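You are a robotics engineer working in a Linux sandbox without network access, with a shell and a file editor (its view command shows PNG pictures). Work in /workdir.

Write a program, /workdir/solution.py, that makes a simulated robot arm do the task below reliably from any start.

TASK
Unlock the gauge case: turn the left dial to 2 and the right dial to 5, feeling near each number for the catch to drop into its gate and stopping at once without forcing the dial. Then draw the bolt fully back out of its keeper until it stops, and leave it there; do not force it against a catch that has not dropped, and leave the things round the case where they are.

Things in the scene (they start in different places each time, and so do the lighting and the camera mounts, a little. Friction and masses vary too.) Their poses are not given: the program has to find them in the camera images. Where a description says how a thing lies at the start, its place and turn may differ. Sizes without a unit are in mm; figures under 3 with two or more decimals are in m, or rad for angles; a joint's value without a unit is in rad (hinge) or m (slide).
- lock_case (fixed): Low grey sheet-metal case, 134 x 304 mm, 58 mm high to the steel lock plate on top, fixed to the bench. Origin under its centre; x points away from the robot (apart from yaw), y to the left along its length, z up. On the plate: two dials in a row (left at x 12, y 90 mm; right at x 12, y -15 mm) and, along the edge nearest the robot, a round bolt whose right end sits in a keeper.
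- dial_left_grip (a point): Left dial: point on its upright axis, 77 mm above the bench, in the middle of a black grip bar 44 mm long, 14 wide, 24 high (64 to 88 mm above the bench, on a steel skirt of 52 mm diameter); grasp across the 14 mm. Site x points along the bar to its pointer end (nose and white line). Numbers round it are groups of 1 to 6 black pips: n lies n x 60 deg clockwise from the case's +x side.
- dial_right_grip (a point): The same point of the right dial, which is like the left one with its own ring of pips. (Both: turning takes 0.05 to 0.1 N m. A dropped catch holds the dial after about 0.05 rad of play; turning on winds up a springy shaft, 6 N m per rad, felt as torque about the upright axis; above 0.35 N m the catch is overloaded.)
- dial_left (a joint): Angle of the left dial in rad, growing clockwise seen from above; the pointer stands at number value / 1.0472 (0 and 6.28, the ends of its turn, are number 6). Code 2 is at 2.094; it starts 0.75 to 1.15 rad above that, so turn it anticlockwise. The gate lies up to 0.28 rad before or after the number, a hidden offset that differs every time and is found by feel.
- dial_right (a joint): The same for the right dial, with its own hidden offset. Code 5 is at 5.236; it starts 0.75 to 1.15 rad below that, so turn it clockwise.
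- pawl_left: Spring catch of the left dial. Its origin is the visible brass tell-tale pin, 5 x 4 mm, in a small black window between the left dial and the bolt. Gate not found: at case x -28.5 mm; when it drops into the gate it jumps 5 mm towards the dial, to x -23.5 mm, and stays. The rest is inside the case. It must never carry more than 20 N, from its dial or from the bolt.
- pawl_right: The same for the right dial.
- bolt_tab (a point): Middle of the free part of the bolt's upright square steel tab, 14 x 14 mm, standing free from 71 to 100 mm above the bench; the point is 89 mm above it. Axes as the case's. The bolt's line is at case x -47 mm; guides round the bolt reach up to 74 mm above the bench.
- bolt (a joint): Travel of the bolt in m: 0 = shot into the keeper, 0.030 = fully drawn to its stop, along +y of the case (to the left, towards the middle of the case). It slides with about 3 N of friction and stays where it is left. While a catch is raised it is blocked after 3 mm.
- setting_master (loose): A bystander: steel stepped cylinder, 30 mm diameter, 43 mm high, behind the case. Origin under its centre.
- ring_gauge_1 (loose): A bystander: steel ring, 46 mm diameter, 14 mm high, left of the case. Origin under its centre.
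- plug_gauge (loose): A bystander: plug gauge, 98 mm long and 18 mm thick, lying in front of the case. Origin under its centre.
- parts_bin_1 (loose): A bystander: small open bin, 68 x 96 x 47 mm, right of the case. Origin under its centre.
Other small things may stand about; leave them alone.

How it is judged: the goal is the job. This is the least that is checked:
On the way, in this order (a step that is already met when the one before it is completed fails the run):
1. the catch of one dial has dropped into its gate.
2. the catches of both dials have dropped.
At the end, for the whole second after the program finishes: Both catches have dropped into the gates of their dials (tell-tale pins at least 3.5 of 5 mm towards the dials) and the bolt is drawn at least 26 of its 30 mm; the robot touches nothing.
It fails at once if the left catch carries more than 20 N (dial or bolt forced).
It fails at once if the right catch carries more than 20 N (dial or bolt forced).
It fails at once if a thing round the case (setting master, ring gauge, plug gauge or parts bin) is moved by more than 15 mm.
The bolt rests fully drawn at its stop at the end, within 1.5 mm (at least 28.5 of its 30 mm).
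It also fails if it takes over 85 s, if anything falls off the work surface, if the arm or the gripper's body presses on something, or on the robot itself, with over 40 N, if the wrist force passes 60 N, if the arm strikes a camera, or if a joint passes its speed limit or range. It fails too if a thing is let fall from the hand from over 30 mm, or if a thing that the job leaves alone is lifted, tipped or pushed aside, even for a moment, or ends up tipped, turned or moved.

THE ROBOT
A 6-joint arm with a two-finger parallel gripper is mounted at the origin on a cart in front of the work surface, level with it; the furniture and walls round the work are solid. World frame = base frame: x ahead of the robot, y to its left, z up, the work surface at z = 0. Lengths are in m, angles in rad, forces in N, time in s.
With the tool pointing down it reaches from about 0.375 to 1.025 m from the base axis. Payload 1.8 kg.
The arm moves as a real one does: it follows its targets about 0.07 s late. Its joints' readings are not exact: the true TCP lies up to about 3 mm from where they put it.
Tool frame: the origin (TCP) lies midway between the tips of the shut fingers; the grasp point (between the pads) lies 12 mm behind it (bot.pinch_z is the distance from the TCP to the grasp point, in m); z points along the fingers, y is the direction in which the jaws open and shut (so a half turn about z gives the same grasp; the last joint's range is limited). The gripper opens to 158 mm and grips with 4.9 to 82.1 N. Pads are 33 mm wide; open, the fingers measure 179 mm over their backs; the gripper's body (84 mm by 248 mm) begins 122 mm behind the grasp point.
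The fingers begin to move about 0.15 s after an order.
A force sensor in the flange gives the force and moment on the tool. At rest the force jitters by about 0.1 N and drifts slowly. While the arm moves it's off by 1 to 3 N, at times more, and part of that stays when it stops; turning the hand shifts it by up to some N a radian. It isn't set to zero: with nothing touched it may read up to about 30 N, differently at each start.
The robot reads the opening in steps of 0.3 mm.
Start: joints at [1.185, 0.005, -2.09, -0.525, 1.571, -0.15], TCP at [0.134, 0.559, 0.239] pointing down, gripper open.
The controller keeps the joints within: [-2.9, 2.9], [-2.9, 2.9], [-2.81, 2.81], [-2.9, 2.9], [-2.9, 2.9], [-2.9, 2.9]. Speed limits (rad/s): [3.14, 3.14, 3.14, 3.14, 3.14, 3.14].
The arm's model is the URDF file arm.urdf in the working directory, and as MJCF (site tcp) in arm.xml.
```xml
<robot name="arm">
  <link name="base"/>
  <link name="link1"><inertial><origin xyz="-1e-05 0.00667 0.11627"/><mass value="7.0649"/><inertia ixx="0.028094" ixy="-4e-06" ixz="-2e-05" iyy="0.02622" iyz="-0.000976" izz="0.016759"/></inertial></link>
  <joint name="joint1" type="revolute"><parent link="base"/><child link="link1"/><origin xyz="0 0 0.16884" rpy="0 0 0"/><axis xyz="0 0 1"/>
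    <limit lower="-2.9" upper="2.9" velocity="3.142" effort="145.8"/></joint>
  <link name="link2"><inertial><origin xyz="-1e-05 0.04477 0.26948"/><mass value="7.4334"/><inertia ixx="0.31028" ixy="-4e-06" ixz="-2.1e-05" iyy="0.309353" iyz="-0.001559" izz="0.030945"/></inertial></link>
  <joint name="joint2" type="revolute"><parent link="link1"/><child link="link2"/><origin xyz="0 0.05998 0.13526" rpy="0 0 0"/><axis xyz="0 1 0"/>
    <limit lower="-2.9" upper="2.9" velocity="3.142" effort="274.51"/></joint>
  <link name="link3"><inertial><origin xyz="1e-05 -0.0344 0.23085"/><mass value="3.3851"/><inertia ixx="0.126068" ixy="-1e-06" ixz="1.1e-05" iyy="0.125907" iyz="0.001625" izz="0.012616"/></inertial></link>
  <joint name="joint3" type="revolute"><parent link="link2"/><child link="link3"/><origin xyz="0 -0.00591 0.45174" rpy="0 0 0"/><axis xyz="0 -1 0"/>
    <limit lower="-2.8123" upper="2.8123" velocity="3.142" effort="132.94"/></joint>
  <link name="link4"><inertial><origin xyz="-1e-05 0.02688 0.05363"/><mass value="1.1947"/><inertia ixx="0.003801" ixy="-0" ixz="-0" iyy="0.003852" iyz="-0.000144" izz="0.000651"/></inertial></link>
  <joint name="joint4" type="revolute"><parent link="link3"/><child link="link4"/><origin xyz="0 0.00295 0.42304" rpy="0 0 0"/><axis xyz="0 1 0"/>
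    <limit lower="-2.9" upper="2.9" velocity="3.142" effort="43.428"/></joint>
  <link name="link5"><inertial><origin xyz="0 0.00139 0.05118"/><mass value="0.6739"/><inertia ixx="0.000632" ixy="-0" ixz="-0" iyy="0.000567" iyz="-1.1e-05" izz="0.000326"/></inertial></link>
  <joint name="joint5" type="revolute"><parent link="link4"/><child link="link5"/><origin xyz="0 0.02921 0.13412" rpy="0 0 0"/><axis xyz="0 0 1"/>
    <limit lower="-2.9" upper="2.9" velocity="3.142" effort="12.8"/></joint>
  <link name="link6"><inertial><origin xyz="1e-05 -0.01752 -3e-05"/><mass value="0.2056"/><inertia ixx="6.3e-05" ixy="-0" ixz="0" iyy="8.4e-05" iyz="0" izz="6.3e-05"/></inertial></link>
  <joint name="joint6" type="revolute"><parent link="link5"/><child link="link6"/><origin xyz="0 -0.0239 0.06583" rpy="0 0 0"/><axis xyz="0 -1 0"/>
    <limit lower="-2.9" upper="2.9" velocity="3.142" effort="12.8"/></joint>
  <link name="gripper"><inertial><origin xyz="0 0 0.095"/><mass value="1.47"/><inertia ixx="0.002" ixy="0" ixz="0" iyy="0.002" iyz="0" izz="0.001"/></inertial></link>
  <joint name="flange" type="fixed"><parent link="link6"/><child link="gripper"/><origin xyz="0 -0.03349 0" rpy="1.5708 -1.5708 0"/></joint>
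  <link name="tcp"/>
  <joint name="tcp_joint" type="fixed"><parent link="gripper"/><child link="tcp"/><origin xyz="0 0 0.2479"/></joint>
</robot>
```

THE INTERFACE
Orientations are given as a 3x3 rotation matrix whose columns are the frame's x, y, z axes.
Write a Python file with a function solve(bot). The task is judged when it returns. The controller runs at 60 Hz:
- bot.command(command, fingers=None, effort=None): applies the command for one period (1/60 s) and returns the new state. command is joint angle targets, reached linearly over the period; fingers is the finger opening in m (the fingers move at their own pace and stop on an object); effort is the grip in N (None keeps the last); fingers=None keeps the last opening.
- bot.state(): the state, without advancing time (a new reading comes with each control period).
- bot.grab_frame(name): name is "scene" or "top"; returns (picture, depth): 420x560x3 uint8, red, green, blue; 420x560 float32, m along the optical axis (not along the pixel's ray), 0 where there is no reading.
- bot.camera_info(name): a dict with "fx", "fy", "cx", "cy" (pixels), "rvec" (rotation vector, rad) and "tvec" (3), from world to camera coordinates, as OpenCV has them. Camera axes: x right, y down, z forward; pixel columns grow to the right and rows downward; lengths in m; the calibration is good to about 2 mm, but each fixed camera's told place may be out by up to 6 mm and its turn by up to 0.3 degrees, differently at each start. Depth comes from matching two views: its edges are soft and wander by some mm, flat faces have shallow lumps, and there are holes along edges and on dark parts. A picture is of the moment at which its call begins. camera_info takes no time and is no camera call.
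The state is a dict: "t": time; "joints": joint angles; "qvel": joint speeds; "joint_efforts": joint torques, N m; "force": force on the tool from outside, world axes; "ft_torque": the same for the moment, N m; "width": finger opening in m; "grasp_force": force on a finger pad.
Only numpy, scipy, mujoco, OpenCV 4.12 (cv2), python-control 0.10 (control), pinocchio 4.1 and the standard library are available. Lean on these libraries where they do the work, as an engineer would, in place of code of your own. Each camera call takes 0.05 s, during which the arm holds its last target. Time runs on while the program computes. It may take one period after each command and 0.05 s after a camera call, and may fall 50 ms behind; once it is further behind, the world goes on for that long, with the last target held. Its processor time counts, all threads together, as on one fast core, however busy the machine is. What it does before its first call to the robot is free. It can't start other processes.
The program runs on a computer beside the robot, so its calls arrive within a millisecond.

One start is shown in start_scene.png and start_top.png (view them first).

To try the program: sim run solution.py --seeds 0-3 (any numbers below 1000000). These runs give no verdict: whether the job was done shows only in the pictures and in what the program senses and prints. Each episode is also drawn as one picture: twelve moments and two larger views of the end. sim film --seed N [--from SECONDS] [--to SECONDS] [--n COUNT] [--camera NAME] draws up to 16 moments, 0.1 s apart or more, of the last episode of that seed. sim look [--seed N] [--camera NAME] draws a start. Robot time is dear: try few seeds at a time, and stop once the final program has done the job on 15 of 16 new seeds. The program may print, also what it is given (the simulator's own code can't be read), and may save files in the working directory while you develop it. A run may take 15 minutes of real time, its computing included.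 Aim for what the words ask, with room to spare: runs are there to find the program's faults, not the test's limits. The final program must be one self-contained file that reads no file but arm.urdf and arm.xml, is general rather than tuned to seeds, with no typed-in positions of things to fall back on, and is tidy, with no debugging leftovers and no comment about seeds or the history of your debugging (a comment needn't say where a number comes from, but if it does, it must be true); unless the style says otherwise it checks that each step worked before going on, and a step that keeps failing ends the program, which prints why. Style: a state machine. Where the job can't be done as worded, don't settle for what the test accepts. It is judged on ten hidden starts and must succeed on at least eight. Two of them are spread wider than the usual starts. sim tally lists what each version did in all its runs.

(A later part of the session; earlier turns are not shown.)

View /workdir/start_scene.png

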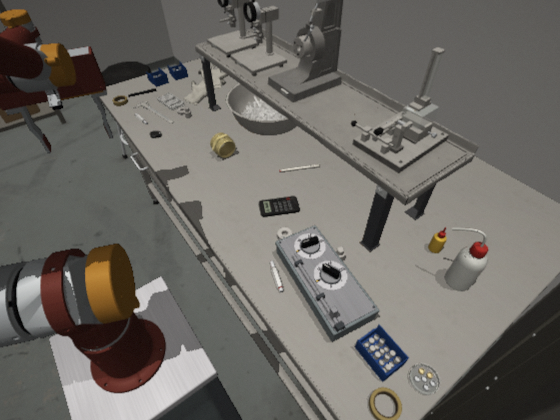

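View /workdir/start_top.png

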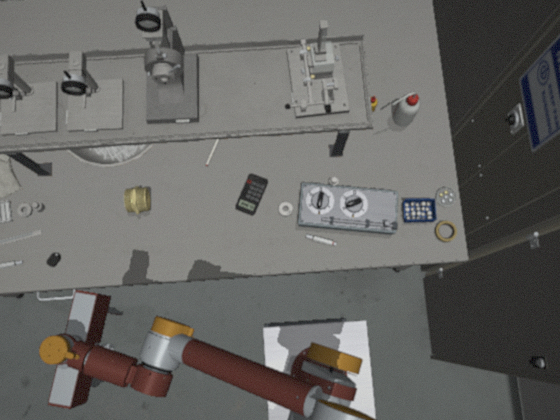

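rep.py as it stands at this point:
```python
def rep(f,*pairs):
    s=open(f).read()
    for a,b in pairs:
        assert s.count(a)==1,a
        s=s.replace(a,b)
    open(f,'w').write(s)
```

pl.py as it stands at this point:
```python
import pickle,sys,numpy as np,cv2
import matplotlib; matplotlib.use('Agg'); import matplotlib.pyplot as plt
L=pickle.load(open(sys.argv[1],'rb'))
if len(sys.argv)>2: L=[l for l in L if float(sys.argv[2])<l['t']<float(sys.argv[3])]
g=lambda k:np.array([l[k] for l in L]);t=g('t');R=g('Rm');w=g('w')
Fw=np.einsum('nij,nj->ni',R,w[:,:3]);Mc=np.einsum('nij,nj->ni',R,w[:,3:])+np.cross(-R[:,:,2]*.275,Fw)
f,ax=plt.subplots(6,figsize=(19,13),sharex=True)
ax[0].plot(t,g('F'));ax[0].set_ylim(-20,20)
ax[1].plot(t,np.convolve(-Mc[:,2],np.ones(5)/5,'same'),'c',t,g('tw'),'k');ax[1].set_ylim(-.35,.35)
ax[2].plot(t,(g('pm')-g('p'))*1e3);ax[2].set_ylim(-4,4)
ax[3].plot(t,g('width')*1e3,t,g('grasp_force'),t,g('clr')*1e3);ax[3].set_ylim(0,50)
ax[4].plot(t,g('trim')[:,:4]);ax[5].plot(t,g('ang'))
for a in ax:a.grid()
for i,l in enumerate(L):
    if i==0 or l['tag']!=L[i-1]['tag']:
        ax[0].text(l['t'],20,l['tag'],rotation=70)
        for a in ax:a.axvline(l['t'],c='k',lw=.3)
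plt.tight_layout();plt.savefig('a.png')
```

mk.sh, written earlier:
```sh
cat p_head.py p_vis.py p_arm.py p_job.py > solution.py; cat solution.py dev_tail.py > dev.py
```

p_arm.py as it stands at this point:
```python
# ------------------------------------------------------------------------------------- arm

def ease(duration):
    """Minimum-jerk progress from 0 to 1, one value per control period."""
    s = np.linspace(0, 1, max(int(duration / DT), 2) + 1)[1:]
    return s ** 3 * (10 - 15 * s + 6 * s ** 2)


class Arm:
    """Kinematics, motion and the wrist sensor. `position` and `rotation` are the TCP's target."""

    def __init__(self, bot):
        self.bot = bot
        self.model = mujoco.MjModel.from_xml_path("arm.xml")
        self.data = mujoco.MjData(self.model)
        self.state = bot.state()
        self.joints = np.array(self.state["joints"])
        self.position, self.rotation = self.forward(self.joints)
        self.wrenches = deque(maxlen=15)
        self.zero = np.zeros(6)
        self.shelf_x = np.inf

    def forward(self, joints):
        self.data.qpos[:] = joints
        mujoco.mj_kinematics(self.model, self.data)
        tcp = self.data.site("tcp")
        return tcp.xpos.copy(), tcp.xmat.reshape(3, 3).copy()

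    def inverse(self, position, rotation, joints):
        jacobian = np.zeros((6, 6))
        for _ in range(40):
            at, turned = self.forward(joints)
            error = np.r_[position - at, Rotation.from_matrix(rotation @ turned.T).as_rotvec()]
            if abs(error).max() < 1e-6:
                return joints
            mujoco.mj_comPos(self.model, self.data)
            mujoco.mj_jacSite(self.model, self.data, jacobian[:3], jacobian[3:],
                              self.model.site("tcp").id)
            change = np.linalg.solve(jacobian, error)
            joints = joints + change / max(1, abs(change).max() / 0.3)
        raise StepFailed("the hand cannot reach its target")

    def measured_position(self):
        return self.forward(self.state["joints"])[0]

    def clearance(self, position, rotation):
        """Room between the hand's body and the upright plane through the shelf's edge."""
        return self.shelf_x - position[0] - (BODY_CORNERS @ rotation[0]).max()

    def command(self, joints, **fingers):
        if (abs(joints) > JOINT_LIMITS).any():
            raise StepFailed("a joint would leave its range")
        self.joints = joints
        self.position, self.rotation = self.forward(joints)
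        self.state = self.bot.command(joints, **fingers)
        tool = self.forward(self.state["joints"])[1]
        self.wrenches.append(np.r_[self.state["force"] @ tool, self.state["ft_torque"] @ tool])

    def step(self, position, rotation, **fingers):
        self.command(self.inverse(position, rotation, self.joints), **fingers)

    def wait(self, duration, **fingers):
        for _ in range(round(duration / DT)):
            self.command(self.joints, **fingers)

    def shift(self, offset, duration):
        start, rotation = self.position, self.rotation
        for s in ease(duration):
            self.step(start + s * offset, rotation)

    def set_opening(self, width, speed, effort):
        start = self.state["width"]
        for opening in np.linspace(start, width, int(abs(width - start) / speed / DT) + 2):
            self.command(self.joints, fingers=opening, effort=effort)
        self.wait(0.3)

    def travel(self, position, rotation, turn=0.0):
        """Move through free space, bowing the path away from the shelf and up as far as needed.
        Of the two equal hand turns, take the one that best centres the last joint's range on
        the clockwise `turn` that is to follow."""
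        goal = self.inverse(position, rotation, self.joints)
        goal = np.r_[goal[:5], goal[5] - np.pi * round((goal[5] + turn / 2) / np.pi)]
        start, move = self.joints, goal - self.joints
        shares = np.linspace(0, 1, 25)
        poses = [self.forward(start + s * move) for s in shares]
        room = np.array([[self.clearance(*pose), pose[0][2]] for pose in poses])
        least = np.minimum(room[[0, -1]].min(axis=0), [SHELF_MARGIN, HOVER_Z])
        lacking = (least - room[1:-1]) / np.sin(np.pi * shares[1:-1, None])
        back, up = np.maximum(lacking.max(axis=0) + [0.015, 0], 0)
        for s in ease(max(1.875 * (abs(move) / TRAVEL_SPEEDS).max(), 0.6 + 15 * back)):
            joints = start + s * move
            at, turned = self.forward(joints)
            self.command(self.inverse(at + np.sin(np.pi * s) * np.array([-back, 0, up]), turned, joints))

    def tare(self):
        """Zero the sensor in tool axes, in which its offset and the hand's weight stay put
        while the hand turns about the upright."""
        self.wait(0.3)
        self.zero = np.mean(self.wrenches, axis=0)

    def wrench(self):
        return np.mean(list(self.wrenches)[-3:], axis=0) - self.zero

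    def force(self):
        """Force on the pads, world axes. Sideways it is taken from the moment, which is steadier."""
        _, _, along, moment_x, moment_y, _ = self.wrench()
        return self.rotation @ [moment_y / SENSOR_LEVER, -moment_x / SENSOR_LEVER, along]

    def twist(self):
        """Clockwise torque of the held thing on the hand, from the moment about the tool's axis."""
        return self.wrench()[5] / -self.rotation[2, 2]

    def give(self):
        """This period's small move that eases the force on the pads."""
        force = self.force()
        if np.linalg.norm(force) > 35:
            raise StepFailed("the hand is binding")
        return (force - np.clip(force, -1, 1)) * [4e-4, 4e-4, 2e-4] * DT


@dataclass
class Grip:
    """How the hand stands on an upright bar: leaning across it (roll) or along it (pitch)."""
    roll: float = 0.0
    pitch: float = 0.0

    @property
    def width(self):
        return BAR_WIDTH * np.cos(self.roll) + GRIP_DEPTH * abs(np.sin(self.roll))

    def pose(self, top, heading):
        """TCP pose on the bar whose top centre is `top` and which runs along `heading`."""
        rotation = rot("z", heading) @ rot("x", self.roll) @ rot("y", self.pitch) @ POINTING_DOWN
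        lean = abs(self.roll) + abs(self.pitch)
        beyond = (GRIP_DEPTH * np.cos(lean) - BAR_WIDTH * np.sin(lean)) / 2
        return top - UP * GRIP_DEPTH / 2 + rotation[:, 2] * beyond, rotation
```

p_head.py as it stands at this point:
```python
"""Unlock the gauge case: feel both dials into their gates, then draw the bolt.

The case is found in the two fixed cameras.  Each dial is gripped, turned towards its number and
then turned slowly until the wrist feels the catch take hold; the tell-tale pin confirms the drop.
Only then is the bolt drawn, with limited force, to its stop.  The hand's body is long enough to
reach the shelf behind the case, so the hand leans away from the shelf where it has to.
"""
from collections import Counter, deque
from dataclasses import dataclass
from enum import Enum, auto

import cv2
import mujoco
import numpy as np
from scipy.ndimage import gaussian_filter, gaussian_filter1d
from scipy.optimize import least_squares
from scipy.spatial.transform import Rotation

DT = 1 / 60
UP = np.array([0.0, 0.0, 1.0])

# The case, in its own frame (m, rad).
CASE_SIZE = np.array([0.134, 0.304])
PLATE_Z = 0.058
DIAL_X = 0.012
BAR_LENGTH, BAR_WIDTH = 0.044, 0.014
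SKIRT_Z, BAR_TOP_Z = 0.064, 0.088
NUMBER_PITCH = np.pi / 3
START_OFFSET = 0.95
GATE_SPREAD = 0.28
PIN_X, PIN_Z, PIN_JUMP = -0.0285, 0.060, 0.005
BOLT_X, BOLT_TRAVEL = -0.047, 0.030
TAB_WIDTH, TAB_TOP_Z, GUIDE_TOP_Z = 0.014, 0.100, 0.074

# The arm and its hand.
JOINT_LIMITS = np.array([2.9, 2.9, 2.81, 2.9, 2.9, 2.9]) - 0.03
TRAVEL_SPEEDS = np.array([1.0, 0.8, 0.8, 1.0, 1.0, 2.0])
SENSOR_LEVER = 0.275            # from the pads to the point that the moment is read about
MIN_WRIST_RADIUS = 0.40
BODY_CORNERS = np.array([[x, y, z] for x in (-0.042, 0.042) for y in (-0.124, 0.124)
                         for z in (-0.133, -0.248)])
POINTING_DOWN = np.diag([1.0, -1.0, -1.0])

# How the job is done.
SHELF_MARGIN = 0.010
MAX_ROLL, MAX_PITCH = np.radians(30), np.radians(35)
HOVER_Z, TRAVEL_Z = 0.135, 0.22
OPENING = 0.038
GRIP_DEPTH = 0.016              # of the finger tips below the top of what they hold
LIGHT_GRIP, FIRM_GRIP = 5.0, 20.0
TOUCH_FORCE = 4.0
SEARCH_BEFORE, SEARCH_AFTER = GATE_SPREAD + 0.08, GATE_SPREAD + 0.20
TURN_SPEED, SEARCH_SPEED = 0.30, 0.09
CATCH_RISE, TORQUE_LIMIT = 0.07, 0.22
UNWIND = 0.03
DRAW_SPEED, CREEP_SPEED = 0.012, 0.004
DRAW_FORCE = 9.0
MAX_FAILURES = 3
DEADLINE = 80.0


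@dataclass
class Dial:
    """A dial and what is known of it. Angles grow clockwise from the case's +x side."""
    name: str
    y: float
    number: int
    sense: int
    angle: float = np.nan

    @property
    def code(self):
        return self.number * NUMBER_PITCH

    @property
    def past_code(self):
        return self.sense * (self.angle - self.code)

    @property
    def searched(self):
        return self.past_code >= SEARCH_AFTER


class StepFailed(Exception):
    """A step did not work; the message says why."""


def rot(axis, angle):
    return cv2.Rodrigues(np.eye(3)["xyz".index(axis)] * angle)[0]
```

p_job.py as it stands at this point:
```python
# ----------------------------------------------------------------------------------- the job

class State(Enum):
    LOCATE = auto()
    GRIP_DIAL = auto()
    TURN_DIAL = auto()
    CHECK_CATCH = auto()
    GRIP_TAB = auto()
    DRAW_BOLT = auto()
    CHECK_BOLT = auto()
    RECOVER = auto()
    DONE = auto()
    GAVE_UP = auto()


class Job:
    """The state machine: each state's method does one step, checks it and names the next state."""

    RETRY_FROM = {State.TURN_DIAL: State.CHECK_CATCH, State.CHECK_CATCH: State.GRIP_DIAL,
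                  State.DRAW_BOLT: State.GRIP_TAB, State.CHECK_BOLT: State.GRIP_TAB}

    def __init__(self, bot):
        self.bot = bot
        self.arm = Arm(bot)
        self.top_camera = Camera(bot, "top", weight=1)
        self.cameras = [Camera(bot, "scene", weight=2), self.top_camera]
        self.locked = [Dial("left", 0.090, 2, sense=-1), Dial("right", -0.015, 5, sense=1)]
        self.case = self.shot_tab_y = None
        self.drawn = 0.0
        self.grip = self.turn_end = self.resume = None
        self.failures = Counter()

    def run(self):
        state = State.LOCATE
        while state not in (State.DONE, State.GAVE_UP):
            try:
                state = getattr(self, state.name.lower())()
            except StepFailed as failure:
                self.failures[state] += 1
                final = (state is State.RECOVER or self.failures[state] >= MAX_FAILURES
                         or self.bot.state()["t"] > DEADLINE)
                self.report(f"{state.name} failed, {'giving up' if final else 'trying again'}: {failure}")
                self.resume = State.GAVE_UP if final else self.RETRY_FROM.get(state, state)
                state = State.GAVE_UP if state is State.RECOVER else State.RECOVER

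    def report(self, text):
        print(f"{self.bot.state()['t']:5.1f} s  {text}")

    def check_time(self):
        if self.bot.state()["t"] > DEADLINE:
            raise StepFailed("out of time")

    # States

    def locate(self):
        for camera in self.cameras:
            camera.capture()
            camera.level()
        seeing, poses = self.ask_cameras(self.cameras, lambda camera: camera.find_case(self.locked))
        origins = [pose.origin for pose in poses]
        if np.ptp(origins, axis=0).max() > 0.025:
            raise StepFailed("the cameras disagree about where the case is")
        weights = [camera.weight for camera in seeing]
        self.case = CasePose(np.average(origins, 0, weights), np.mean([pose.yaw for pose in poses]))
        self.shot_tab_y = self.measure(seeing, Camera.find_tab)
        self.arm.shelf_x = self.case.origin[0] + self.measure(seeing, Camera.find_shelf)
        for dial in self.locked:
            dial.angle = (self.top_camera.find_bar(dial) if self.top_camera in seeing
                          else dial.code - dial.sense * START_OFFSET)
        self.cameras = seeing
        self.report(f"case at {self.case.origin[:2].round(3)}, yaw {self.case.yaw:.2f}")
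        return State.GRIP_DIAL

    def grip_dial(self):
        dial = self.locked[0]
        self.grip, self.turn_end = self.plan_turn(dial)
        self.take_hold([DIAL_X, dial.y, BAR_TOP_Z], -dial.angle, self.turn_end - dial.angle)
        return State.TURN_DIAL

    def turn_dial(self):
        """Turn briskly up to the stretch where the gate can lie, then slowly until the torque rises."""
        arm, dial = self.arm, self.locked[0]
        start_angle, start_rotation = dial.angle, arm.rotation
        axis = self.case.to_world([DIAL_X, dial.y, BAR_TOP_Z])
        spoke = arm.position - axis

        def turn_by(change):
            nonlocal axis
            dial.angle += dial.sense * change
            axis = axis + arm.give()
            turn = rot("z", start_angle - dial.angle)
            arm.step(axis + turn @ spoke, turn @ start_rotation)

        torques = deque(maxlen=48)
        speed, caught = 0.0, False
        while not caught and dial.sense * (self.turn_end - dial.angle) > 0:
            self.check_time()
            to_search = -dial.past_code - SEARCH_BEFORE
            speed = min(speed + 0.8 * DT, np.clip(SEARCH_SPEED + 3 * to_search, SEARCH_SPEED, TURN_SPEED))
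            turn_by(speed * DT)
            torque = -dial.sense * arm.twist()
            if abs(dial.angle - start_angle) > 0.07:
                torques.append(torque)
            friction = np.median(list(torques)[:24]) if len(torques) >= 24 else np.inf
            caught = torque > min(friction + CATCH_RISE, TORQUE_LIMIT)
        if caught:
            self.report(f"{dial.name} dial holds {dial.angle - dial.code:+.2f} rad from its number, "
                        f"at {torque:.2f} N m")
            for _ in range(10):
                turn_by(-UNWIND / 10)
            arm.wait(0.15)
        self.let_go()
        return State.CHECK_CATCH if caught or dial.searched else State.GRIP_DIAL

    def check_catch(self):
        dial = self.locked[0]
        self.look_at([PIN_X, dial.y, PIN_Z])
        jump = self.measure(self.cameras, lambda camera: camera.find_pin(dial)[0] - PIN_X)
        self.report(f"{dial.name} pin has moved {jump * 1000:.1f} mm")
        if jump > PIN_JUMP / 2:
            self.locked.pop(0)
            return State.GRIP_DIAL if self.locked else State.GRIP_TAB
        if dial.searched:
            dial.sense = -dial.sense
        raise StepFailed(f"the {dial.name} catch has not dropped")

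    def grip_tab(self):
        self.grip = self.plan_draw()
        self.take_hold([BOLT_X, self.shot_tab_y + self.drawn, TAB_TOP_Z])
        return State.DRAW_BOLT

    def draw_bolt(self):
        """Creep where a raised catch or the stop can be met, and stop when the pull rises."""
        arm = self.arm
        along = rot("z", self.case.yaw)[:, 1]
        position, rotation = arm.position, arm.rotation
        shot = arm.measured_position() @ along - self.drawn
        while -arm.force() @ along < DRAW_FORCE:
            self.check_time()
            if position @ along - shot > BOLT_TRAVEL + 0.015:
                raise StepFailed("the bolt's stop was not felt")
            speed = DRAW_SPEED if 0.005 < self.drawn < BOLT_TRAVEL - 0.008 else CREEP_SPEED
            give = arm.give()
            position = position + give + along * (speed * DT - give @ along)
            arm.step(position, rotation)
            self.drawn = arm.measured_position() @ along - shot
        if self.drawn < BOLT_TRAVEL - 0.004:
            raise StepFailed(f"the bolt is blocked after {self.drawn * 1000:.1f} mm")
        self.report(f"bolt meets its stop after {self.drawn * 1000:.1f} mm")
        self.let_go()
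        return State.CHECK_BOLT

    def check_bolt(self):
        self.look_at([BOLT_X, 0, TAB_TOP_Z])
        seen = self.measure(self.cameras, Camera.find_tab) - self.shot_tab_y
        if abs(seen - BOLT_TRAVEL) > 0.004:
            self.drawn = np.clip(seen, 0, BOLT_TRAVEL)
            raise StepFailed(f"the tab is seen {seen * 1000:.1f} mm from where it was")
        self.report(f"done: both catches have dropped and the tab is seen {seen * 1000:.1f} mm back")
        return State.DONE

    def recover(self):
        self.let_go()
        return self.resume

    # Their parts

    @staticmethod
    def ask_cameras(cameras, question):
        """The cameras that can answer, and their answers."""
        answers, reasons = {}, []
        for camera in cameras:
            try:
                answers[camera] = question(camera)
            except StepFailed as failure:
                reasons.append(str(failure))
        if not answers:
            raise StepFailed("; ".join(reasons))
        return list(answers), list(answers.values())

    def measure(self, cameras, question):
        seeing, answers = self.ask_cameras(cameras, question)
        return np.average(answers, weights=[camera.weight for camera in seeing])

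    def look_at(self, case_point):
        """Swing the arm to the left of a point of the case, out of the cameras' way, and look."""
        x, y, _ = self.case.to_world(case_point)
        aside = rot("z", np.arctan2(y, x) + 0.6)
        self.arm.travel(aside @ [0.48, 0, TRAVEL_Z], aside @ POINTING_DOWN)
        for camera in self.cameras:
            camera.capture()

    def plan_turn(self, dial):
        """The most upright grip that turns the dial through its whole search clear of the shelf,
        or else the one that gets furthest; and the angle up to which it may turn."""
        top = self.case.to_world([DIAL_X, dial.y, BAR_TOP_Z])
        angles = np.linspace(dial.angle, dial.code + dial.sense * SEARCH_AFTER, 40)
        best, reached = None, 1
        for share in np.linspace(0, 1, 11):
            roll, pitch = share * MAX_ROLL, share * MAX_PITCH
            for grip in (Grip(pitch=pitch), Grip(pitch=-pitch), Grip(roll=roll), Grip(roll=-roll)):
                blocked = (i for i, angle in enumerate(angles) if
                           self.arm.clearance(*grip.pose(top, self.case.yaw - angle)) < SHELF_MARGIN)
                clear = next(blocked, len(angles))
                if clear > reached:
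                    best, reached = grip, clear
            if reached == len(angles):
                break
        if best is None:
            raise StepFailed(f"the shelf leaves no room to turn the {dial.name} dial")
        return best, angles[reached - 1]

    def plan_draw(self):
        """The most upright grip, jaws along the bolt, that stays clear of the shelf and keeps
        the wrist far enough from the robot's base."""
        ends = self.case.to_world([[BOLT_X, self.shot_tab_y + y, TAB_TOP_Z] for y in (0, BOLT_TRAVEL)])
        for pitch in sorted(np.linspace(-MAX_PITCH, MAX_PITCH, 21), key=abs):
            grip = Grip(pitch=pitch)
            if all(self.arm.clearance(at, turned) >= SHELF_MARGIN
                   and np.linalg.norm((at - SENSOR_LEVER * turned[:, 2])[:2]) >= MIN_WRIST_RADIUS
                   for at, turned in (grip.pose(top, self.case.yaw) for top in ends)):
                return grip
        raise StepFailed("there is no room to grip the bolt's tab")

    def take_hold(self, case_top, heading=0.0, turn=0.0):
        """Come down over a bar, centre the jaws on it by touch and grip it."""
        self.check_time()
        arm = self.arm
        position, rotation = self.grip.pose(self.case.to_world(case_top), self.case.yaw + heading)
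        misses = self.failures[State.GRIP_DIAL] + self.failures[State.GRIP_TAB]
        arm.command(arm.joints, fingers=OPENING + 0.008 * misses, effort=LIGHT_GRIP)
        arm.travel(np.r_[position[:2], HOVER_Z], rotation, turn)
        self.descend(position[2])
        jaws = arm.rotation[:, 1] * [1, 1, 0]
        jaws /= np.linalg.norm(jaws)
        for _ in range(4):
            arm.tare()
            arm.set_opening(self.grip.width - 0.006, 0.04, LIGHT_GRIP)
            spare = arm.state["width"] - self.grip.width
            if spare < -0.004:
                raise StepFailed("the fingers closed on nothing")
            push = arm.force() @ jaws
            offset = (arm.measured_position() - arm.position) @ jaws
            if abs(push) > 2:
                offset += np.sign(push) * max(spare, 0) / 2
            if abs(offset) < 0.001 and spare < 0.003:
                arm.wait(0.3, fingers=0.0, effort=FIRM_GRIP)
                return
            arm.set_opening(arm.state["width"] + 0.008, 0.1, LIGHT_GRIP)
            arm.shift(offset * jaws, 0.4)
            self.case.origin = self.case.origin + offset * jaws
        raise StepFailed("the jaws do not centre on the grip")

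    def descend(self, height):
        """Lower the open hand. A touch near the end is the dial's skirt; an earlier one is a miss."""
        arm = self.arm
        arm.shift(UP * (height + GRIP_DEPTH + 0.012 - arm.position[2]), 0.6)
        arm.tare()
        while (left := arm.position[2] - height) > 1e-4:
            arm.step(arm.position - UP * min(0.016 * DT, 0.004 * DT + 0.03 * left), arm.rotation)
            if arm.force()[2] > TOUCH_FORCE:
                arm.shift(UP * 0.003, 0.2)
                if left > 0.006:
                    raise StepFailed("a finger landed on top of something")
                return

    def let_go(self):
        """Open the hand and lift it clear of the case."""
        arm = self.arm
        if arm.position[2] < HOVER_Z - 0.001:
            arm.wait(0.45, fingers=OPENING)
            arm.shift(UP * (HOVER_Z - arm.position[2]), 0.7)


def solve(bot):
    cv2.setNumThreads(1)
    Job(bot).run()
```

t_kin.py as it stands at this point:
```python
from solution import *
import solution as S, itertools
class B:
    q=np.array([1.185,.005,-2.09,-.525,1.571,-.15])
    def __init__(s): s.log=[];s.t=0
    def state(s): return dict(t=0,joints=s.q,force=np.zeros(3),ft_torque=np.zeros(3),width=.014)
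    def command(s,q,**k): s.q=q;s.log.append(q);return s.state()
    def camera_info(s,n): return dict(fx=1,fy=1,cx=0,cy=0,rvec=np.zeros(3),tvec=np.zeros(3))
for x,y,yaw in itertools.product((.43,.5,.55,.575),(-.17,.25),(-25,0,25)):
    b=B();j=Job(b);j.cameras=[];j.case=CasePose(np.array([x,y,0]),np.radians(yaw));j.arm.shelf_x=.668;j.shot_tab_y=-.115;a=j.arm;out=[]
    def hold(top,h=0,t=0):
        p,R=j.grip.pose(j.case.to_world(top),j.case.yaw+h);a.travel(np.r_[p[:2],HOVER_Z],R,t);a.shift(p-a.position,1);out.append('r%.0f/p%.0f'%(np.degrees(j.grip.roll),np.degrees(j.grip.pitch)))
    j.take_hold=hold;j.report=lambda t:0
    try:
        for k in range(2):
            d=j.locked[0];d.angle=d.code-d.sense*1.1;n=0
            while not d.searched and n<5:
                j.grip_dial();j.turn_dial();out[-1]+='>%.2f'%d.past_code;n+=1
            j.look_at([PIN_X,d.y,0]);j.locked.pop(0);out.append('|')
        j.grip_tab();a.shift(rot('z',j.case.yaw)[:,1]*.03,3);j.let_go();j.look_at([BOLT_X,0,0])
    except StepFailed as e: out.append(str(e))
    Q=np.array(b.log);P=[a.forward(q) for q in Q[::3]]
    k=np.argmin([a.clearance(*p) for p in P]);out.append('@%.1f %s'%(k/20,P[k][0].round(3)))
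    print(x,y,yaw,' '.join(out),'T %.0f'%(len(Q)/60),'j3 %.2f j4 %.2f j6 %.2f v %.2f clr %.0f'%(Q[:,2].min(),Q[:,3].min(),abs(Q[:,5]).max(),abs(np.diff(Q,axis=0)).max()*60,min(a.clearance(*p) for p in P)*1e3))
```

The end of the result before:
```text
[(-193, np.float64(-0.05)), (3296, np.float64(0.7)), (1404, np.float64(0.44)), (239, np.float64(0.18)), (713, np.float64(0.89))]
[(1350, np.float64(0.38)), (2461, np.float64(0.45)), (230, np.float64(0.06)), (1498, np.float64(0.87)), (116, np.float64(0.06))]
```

```bash
cd /workdir; python3 - <<'E'
import pickle,numpy as np
import matplotlib; matplotlib.use('Agg'); import matplotlib.pyplot as plt
f,ax=plt.subplots(6,2,figsize=(18,13))
for c,n in enumerate(('507_-109','464_190')):
    L=pickle.load(open(f'logs/{n}.pkl','rb'));T=[l for l in L if l['tag']=='turn_dial'][:400]
    t=[l['t'] for l in T];e=np.array([l['cmd']-l['joints'] for l in T]);tau=np.array([l['joint_efforts'] for l in T]);q=np.array([l['joints'] for l in T])
    for i in range(5):
        ax[i,c].plot(t,e[:,i]*1e3,t,(q[:,i]-q[0,i])*1e3);ax[i,c].twinx().plot(t,tau[:,i],'k')
    ax[5,c].plot(t,[l['F'] for l in T])
plt.tight_layout();plt.savefig('a.png')
E
```

View /workdir/a.png

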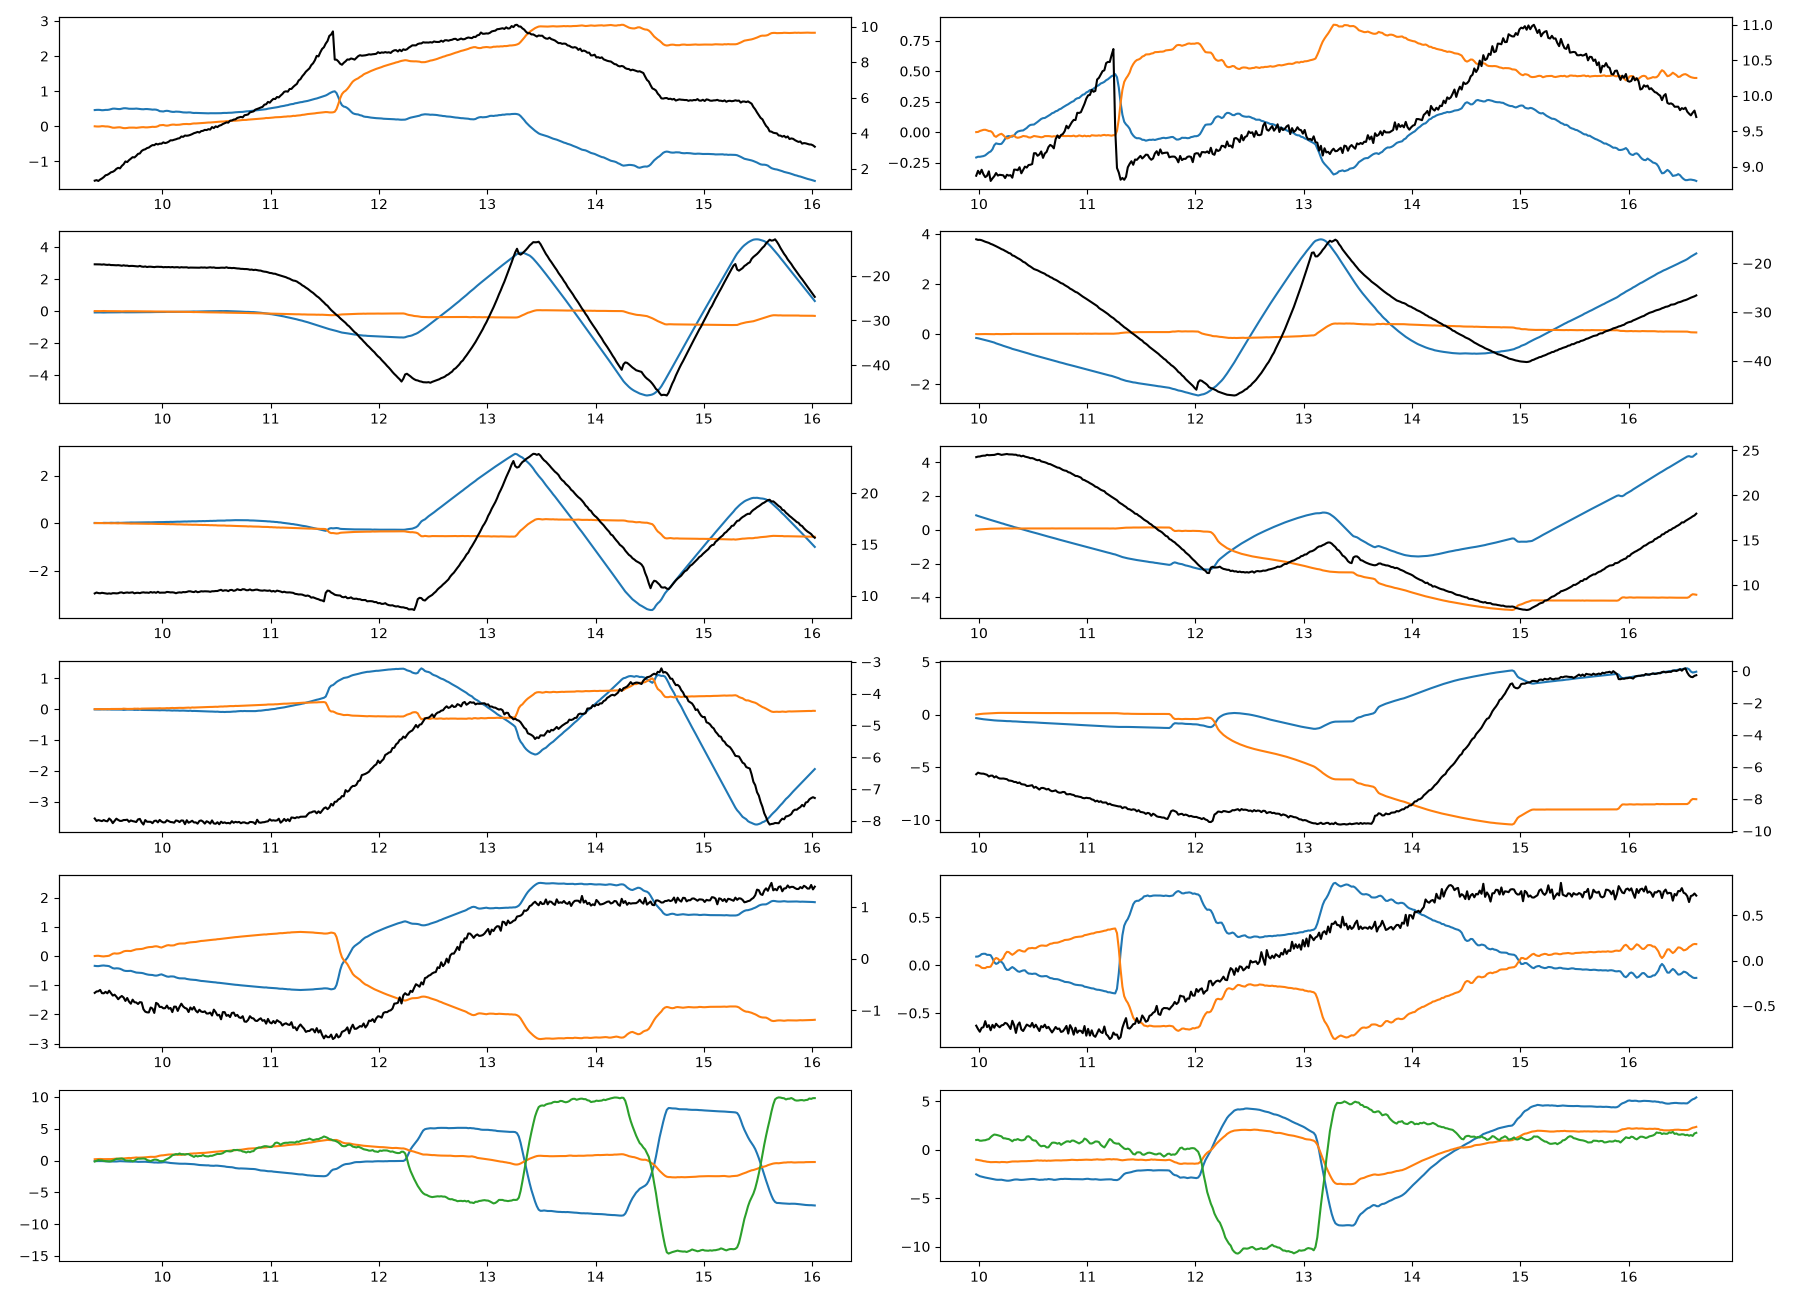

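```bash
cd /workdir; python3 - <<'E'
from rep import rep
rep('p_arm.py',('''        """This period's small move that eases the force on the pads."""
        force = self.force()
        if np.linalg.norm(force) > 35:
            raise StepFailed("the hand is binding")
        return (force - np.clip(force, -1, 1)) * [4e-4, 4e-4, 2e-4] * DT
''','''        """This period's small move that eases the force on the pads. A slight force is left alone:
        yielding to it would set the joint servos hunting."""
        force = self.force()
        size = np.linalg.norm(force)
        if size > BINDING_FORCE:
            raise StepFailed("the hand is binding")
        return force * (1 - SLIGHT_FORCE / max(size, SLIGHT_FORCE)) * YIELD_RATE * DT
'''))
rep('p_head.py',('TOUCH_FORCE = 4.0\n','TOUCH_FORCE, SLIGHT_FORCE, BINDING_FORCE = 4.0, 5.0, 35.0\nYIELD_RATE = 3e-4               # m/s per N\n'),
('CATCH_RISE, TORQUE_LIMIT = 0.07, 0.22','CATCH_RISE, START_TORQUE, JAM_TORQUE = 0.07, 0.22, 0.6'))
a=open('p_job.py').read()
i=a.index('        torques = deque(maxlen=48)');j=a.index('        if caught:')
a=a[:i]+'''        # The sensor's zero wanders as the hand turns, so the catch is felt as a rise over the torque
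        # of a moment ago. Until there is such a moment, the fresh zero serves.
        torques = deque(maxlen=48)
        speed, caught = 0.0, False
        while not caught and dial.sense * (self.turn_end - dial.angle) > 0:
            self.check_time()
            to_search = -dial.past_code - SEARCH_BEFORE
            speed = min(speed + 0.4 * DT, np.clip(SEARCH_SPEED + 2 * to_search, SEARCH_SPEED, TURN_SPEED))
            turn_by(speed * DT)
            torque = -dial.sense * arm.twist()
            if torque > JAM_TORQUE:
                raise StepFailed(f"the {dial.name} dial is jammed")
            if abs(dial.angle - start_angle) > 0.04:
                torques.append(torque)
            limit = np.median(list(torques)[:24]) + CATCH_RISE if len(torques) >= 12 else START_TORQUE
            caught = to_search < 0 and torque > limit
'''+a[j:]
i=a.index('    def plan_turn(');j=a.index('    def plan_draw(')
a=a[:i]+'''    def plan_turn(self, dial):
        """The grip for the rest of a dial's search, and the angle up to which it clears the shelf.
        The hand leans as little as it can, and takes a second grip rather than lean steeply."""
        top = self.case.to_world([DIAL_X, dial.y, BAR_TOP_Z])
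        angles = np.linspace(dial.angle, dial.code + dial.sense * SEARCH_AFTER, 40)
        best, reached, finish_from = None, 1, len(angles)
        for share in np.linspace(0, 1, 11):
            roll, pitch = share * MAX_ROLL, share * MAX_PITCH
            for grip in (Grip(pitch=pitch), Grip(pitch=-pitch), Grip(roll=roll), Grip(roll=-roll)):
                blocked = [i for i, angle in enumerate(angles) if
                           self.arm.clearance(*grip.pose(top, self.case.yaw - angle)) < SHELF_MARGIN]
                clear = min(blocked, default=len(angles))
                if clear > reached:
                    best, reached = grip, clear
                finish_from = min(finish_from, max(blocked, default=-1) + 1)
            if reached == len(angles):
                return best, angles[-1]
            if share >= 0.6 and finish_from < reached - 2:
                return best, angles[finish_from + 1]
        if best is None:
            raise StepFailed(f"the shelf leaves no room to turn the {dial.name} dial")
        return best, angles[reached - 1]

'''+a[j:]
a=a.replace('''f"{dial.name} dial holds {dial.angle - dial.code:+.2f} rad from its number, "
                        f"at {torque:.2f} N m")''','''f"{dial.name} dial holds {dial.angle - dial.code:+.2f} rad from its number")''')
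open('p_job.py','w').write(a)
rep('t_kin.py',('(.43,.5,.55,.575),(-.17,.25),(-25,0,25)','(.52,.535,.55,.565),(0,),(-22,-15,-8,0,20)'))
E
sh mk.sh; python3 t_kin.py; sim run dev.py --seeds 4
```

```text
0.52 0 -22 r0/p21>-0.90 r18/p0>0.48 | r0/p0>0.48 | r0/p0 @27.1 [ 0.526 -0.018  0.072] T 48 j3 -2.57 j4 -1.75 j6 1.96 v 2.00 clr 12
0.52 0 -15 r15/p0>0.48 | r-3/p0>0.48 | r0/p0 @23.2 [ 0.528 -0.018  0.072] T 43 j3 -2.54 j4 -1.52 j6 2.10 v 2.02 clr 16
0.52 0 -8 r9/p0>0.48 | r-3/p0>0.48 | r0/p0 @13.2 [0.545 0.087 0.073] T 43 j3 -2.51 j4 -1.33 j6 2.22 v 2.03 clr 13
0.52 0 0 r3/p0>0.48 | r-3/p0>0.48 | r0/p0 @12.2 [0.532 0.09  0.072] T 44 j3 -2.48 j4 -1.14 j6 2.36 v 2.01 clr 11
0.52 0 20 r0/p0>0.48 | r-6/p0>0.48 | r0/p0 @30.1 [ 0.537 -0.01   0.073] T 44 j3 -2.44 j4 -1.24 j6 2.07 v 2.01 clr 14
0.535 0 -22 r0/p28>-0.78 r24/p0>0.48 | r-9/p0>0.48 | r0/p0 @18.4 [0.581 0.078 0.076] T 49 j3 -2.53 j4 -2.04 j6 1.99 v 2.01 clr 14
0.535 0 -15 r0/p25>-0.98 r21/p0>0.48 | r-9/p0>0.48 | r0/p0 @28.4 [ 0.544 -0.018  0.073] T 48 j3 -2.52 j4 -1.89 j6 2.12 v 2.02 clr 14
0.535 0 -8 r15/p0>0.48 | r-9/p0>0.48 | r0/p0 @12.4 [0.561 0.087 0.074] T 44 j3 -2.47 j4 -1.53 j6 2.25 v 2.01 clr 12
0.535 0 0 r9/p0>0.48 | r-9/p0>0.48 | r0/p0 @11.6 [0.548 0.09  0.073] T 45 j3 -2.45 j4 -1.34 j6 2.45 v 2.00 clr 10
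0.535 0 20 r0/p0>0.48 | r-12/p0>0.48 | r0/p0 @30.7 [ 0.553 -0.011  0.074] T 45 j3 -2.48 j4 -1.45 j6 2.10 v 2.00 clr 13
0.55 0 -22 r0/p35>-0.69 r30/p0>0.48 | r-15/p0>0.48 | r0/p0 @17.4 [0.596 0.078 0.077] T 50 j3 -2.54 j4 -2.31 j6 2.00 v 2.01 clr 13
0.55 0 -15 r0/p32>-0.86 r27/p0>0.48 | r-15/p0>0.48 | r0/p0 @30.4 [ 0.559 -0.018  0.074] T 50 j3 -2.54 j4 -2.18 j6 2.13 v 2.02 clr 14
0.55 0 -8 r21/p0>0.48 | r-15/p0>0.48 | r0/p0 @25.9 [ 0.561 -0.017  0.074] T 44 j3 -2.49 j4 -1.74 j6 2.27 v 2.03 clr 12
0.55 0 0 r18/p0>0.48 | r-18/p0>0.48 | r0/p0 @35.0 [0.548 0.027 0.145] T 45 j3 -2.51 j4 -1.67 j6 2.51 v 1.99 clr 17
0.55 0 20 r3/p0>0.48 | r-18/p0>0.48 | r0/p0 @31.6 [ 0.568 -0.011  0.075] T 45 j3 -2.50 j4 -1.67 j6 2.12 v 2.01 clr 13
0.565 0 -22 r0/p35>-0.01 r0/p35>0.02 the shelf leaves no room to turn the left dial @13.9 [0.611 0.08  0.078] T 15 j3 -2.51 j4 -2.27 j6 0.83 v 1.00 clr 11
0.565 0 -15 r0/p35>-0.05 r0/p35>-0.02 the shelf leaves no room to turn the left dial @13.7 [0.601 0.085 0.078] T 15 j3 -2.52 j4 -2.30 j6 0.94 v 1.00 clr 11
0.565 0 -8 r0/p32>-0.98 r27/p0>0.48 | r-21/p0>0.48 | r0/p0 @33.1 [ 0.576 -0.017  0.075] T 50 j3 -2.53 j4 -2.16 j6 2.28 v 2.04 clr 12
0.565 0 0 r24/p0>0.48 | r-24/p0>0.48 | r0/p0 @35.4 [0.562 0.017 0.142] T 45 j3 -2.53 j4 -1.90 j6 2.54 v 1.99 clr 15
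0.565 0 20 r9/p0>0.48 | r-24/p0>0.48 | r0/p0 @7.8 [0.546 0.088 0.073] T 45 j3 -2.52 j4 -1.89 j6 2.14 v 2.01 clr 12
seed 4: ran (63.66 s, 1.88 s of it while the program computed)
  peaks (forces smoothed over 0.04 s; joint_speed as a share of its limit): {'wrist_N': 17.73, 'joint_speed': 0.63}
  printed:
          cams ['scene', 'top'] [-114.7 -114.9]
          cams ['scene', 'top'] [122.7 126.8]
      1.9 s  case at [0.542 0.005], yaw -0.25
          grip roll 0 pitch 28 shift [0.3 1.  0. ] w 14.0/14.0 z 76.7
          grip roll 24 pitch 0 shift [-0.1 -1.   0. ] w 17.4/19.3 z 76.0
     27.7 s  left dial holds +0.04 rad from its number
          cams ['scene', 'top'] [5.3 4.3]
     31.0 s  left pin has moved 5.0 mm
          grip roll -12 pitch 0 shift [2.2 0.3 0. ] w 15.8/17.0 z 73.8
     43.9 s  right dial holds -0.14 rad from its number
          cams ['scene', 'top'] [4.4 4.5]
     47.0 s  right pin has moved 4.5 mm
          grip roll 0 pitch 0 shift [0. 0. 0.] w 14.0/14.0 z 84.0
     59.1 s  bolt meets its stop after 29.9 mm
          cams ['scene', 'top'] [-84.2 -82.4]
     62.1 s  done: both catches have dropped and the tab is seen 31.1 mm back
        logs/542_5.pkl min clr 9.8 max twist 0.298 max F turn 17.9
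seed 4 drawn, picture: /workdir/pics/film_16_4.png
1 run
```

```bash
cd /workdir; python3 pl.py logs/542_5.pkl 8 61; python3 - <<'E'
from rep import rep
a=open('p_job.py').read()
i=a.index('    def plan_turn(');j=a.index('    def plan_draw(')
a=a[:i]+'''    def plan_turn(self, dial):
        """The grip for the rest of a dial's search, and the angle up to which to turn with it.
        The hand leans as little as the shelf allows, and regrips on the way if that saves lean.
        If no grip can finish the search, it takes the one that gets furthest."""
        top = self.case.to_world([DIAL_X, dial.y, BAR_TOP_Z])
        angles = np.linspace(dial.angle, dial.code + dial.sense * SEARCH_AFTER, 40)
        grips = ([Grip(pitch=pitch) for pitch in np.linspace(-MAX_PITCH, MAX_PITCH, 21)]
                 + [Grip(roll=roll) for roll in np.linspace(-MAX_ROLL, MAX_ROLL, 21)])
        clear_until, clear_from = {}, {}
        for grip in grips:
            blocked = [i for i, angle in enumerate(angles) if
                       self.arm.clearance(*grip.pose(top, self.case.yaw - angle)) < SHELF_MARGIN]
            clear_until[grip] = min(blocked, default=len(angles)) - 1
            clear_from[grip] = max(blocked, default=-1) + 1
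        plans = [(grip.lean, grip, angles[-1]) for grip in grips if clear_from[grip] == 0]
        plans += [(REGRIP_COST + max(first.lean, second.lean) + 0.1 * first.lean,
                   first, angles[clear_from[second] + 1])
                  for first in grips for second in grips if clear_from[second] < clear_until[first]]
        if plans:
            return min(plans, key=lambda plan: plan[0])[1:]
        furthest = max(grips, key=clear_until.get)
        if abs(angles[max(clear_until[furthest], 0)] - dial.angle) < 0.05:
            raise StepFailed(f"the shelf leaves no room to turn the {dial.name} dial")
        return furthest, angles[clear_until[furthest]]

'''+a[j:]
open('p_job.py','w').write(a)
rep('p_arm.py',('@dataclass\nclass Grip','@dataclass(frozen=True)\nclass Grip'),('''    @property
    def width(self):''','''    @property
    def lean(self):
        return abs(self.roll) + abs(self.pitch)

    @property
    def width(self):'''),('''        lean = abs(self.roll) + abs(self.pitch)
        beyond = (GRIP_DEPTH * np.cos(lean) - BAR_WIDTH * np.sin(lean)) / 2''','''        beyond = (GRIP_DEPTH * np.cos(self.lean) - BAR_WIDTH * np.sin(self.lean)) / 2'''))
rep('p_head.py',('np.radians(35)\n','np.radians(35)\nREGRIP_COST = 0.12              # the lean, in rad, that a second grip must save\n'))
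E
sh mk.sh; python3 t_kin.py
```

View /workdir/a.png

```text
0.52 0 -22 r0/p0>-0.90 r18/p0>0.48 | r0/p0>0.48 | r0/p0 @26.2 [ 0.526 -0.018  0.072] T 47 j3 -2.57 j4 -1.58 j6 1.96 v 2.00 clr 12
0.52 0 -15 r15/p0>0.48 | r-3/p0>0.48 | r0/p0 @23.2 [ 0.528 -0.018  0.072] T 43 j3 -2.54 j4 -1.52 j6 2.10 v 2.02 clr 16
0.52 0 -8 r9/p0>0.48 | r-3/p0>0.48 | r0/p0 @13.2 [0.545 0.087 0.073] T 43 j3 -2.51 j4 -1.33 j6 2.22 v 2.03 clr 13
0.52 0 0 r3/p0>0.48 | r-3/p0>0.48 | r0/p0 @12.2 [0.532 0.09  0.072] T 44 j3 -2.48 j4 -1.14 j6 2.36 v 2.01 clr 11
0.52 0 20 r0/p0>0.48 | r-6/p0>0.48 | r0/p0 @30.1 [ 0.537 -0.01   0.073] T 44 j3 -2.44 j4 -1.24 j6 2.07 v 2.01 clr 14
0.535 0 -22 r0/p7>-0.78 r24/p0>0.48 | r-9/p0>0.48 | r0/p0 @2.2 [0.581 0.079 0.135] T 47 j3 -2.53 j4 -1.77 j6 1.99 v 2.01 clr 12
0.535 0 -15 r0/p0>-0.98 r21/p0>0.48 | r-9/p0>0.48 | r0/p0 @27.3 [ 0.544 -0.018  0.073] T 47 j3 -2.50 j4 -1.72 j6 2.12 v 2.02 clr 14
0.535 0 -8 r15/p0>0.48 | r-9/p0>0.48 | r0/p0 @12.4 [0.561 0.087 0.074] T 44 j3 -2.47 j4 -1.53 j6 2.25 v 2.01 clr 12
0.535 0 0 r9/p0>0.48 | r-9/p0>0.48 | r0/p0 @11.6 [0.548 0.09  0.073] T 45 j3 -2.45 j4 -1.34 j6 2.45 v 2.00 clr 10
0.535 0 20 r0/p0>0.48 | r-12/p0>0.48 | r0/p0 @30.7 [ 0.553 -0.011  0.074] T 45 j3 -2.48 j4 -1.45 j6 2.10 v 2.00 clr 13
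0.55 0 -22 r0/p14>-0.69 r30/p0>0.48 | r-15/p0>0.48 | r0/p0 @2.1 [0.596 0.078 0.135] T 48 j3 -2.50 j4 -1.95 j6 2.00 v 2.01 clr 12
0.55 0 -15 r0/p3>-0.86 r27/p0>0.48 | r-15/p0>0.48 | r0/p0 @2.2 [0.585 0.084 0.135] T 48 j3 -2.49 j4 -1.92 j6 2.13 v 2.02 clr 12
0.55 0 -8 r21/p0>0.48 | r-15/p0>0.48 | r0/p0 @25.9 [ 0.561 -0.017  0.074] T 44 j3 -2.49 j4 -1.74 j6 2.27 v 2.03 clr 12
0.55 0 0 r18/p0>0.48 | r-18/p0>0.48 | r0/p0 @35.0 [0.548 0.027 0.145] T 45 j3 -2.51 j4 -1.67 j6 2.51 v 1.99 clr 17
0.55 0 20 r3/p0>0.48 | r-18/p0>0.48 | r0/p0 @31.6 [ 0.568 -0.011  0.075] T 45 j3 -2.50 j4 -1.67 j6 2.12 v 2.01 clr 13
0.565 0 -22 r0/p35>-0.01 the shelf leaves no room to turn the left dial @10.6 [0.611 0.08  0.078] T 12 j3 -2.49 j4 -2.27 j6 0.80 v 1.00 clr 14
0.565 0 -15 r0/p35>-0.05 the shelf leaves no room to turn the left dial @10.3 [0.601 0.085 0.078] T 11 j3 -2.51 j4 -2.30 j6 0.90 v 1.00 clr 14
0.565 0 -8 r0/p0>-0.98 r27/p0>0.48 | r-21/p0>0.48 | r0/p0 @31.1 [ 0.576 -0.017  0.075] T 48 j3 -2.51 j4 -1.95 j6 2.28 v 2.04 clr 12
0.565 0 0 r24/p0>0.48 | r-24/p0>0.48 | r0/p0 @35.4 [0.562 0.017 0.142] T 45 j3 -2.53 j4 -1.90 j6 2.54 v 1.99 clr 15
0.565 0 20 r9/p0>0.48 | r-24/p0>0.48 | r0/p0 @7.8 [0.546 0.088 0.073] T 45 j3 -2.52 j4 -1.89 j6 2.14 v 2.01 clr 12
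```

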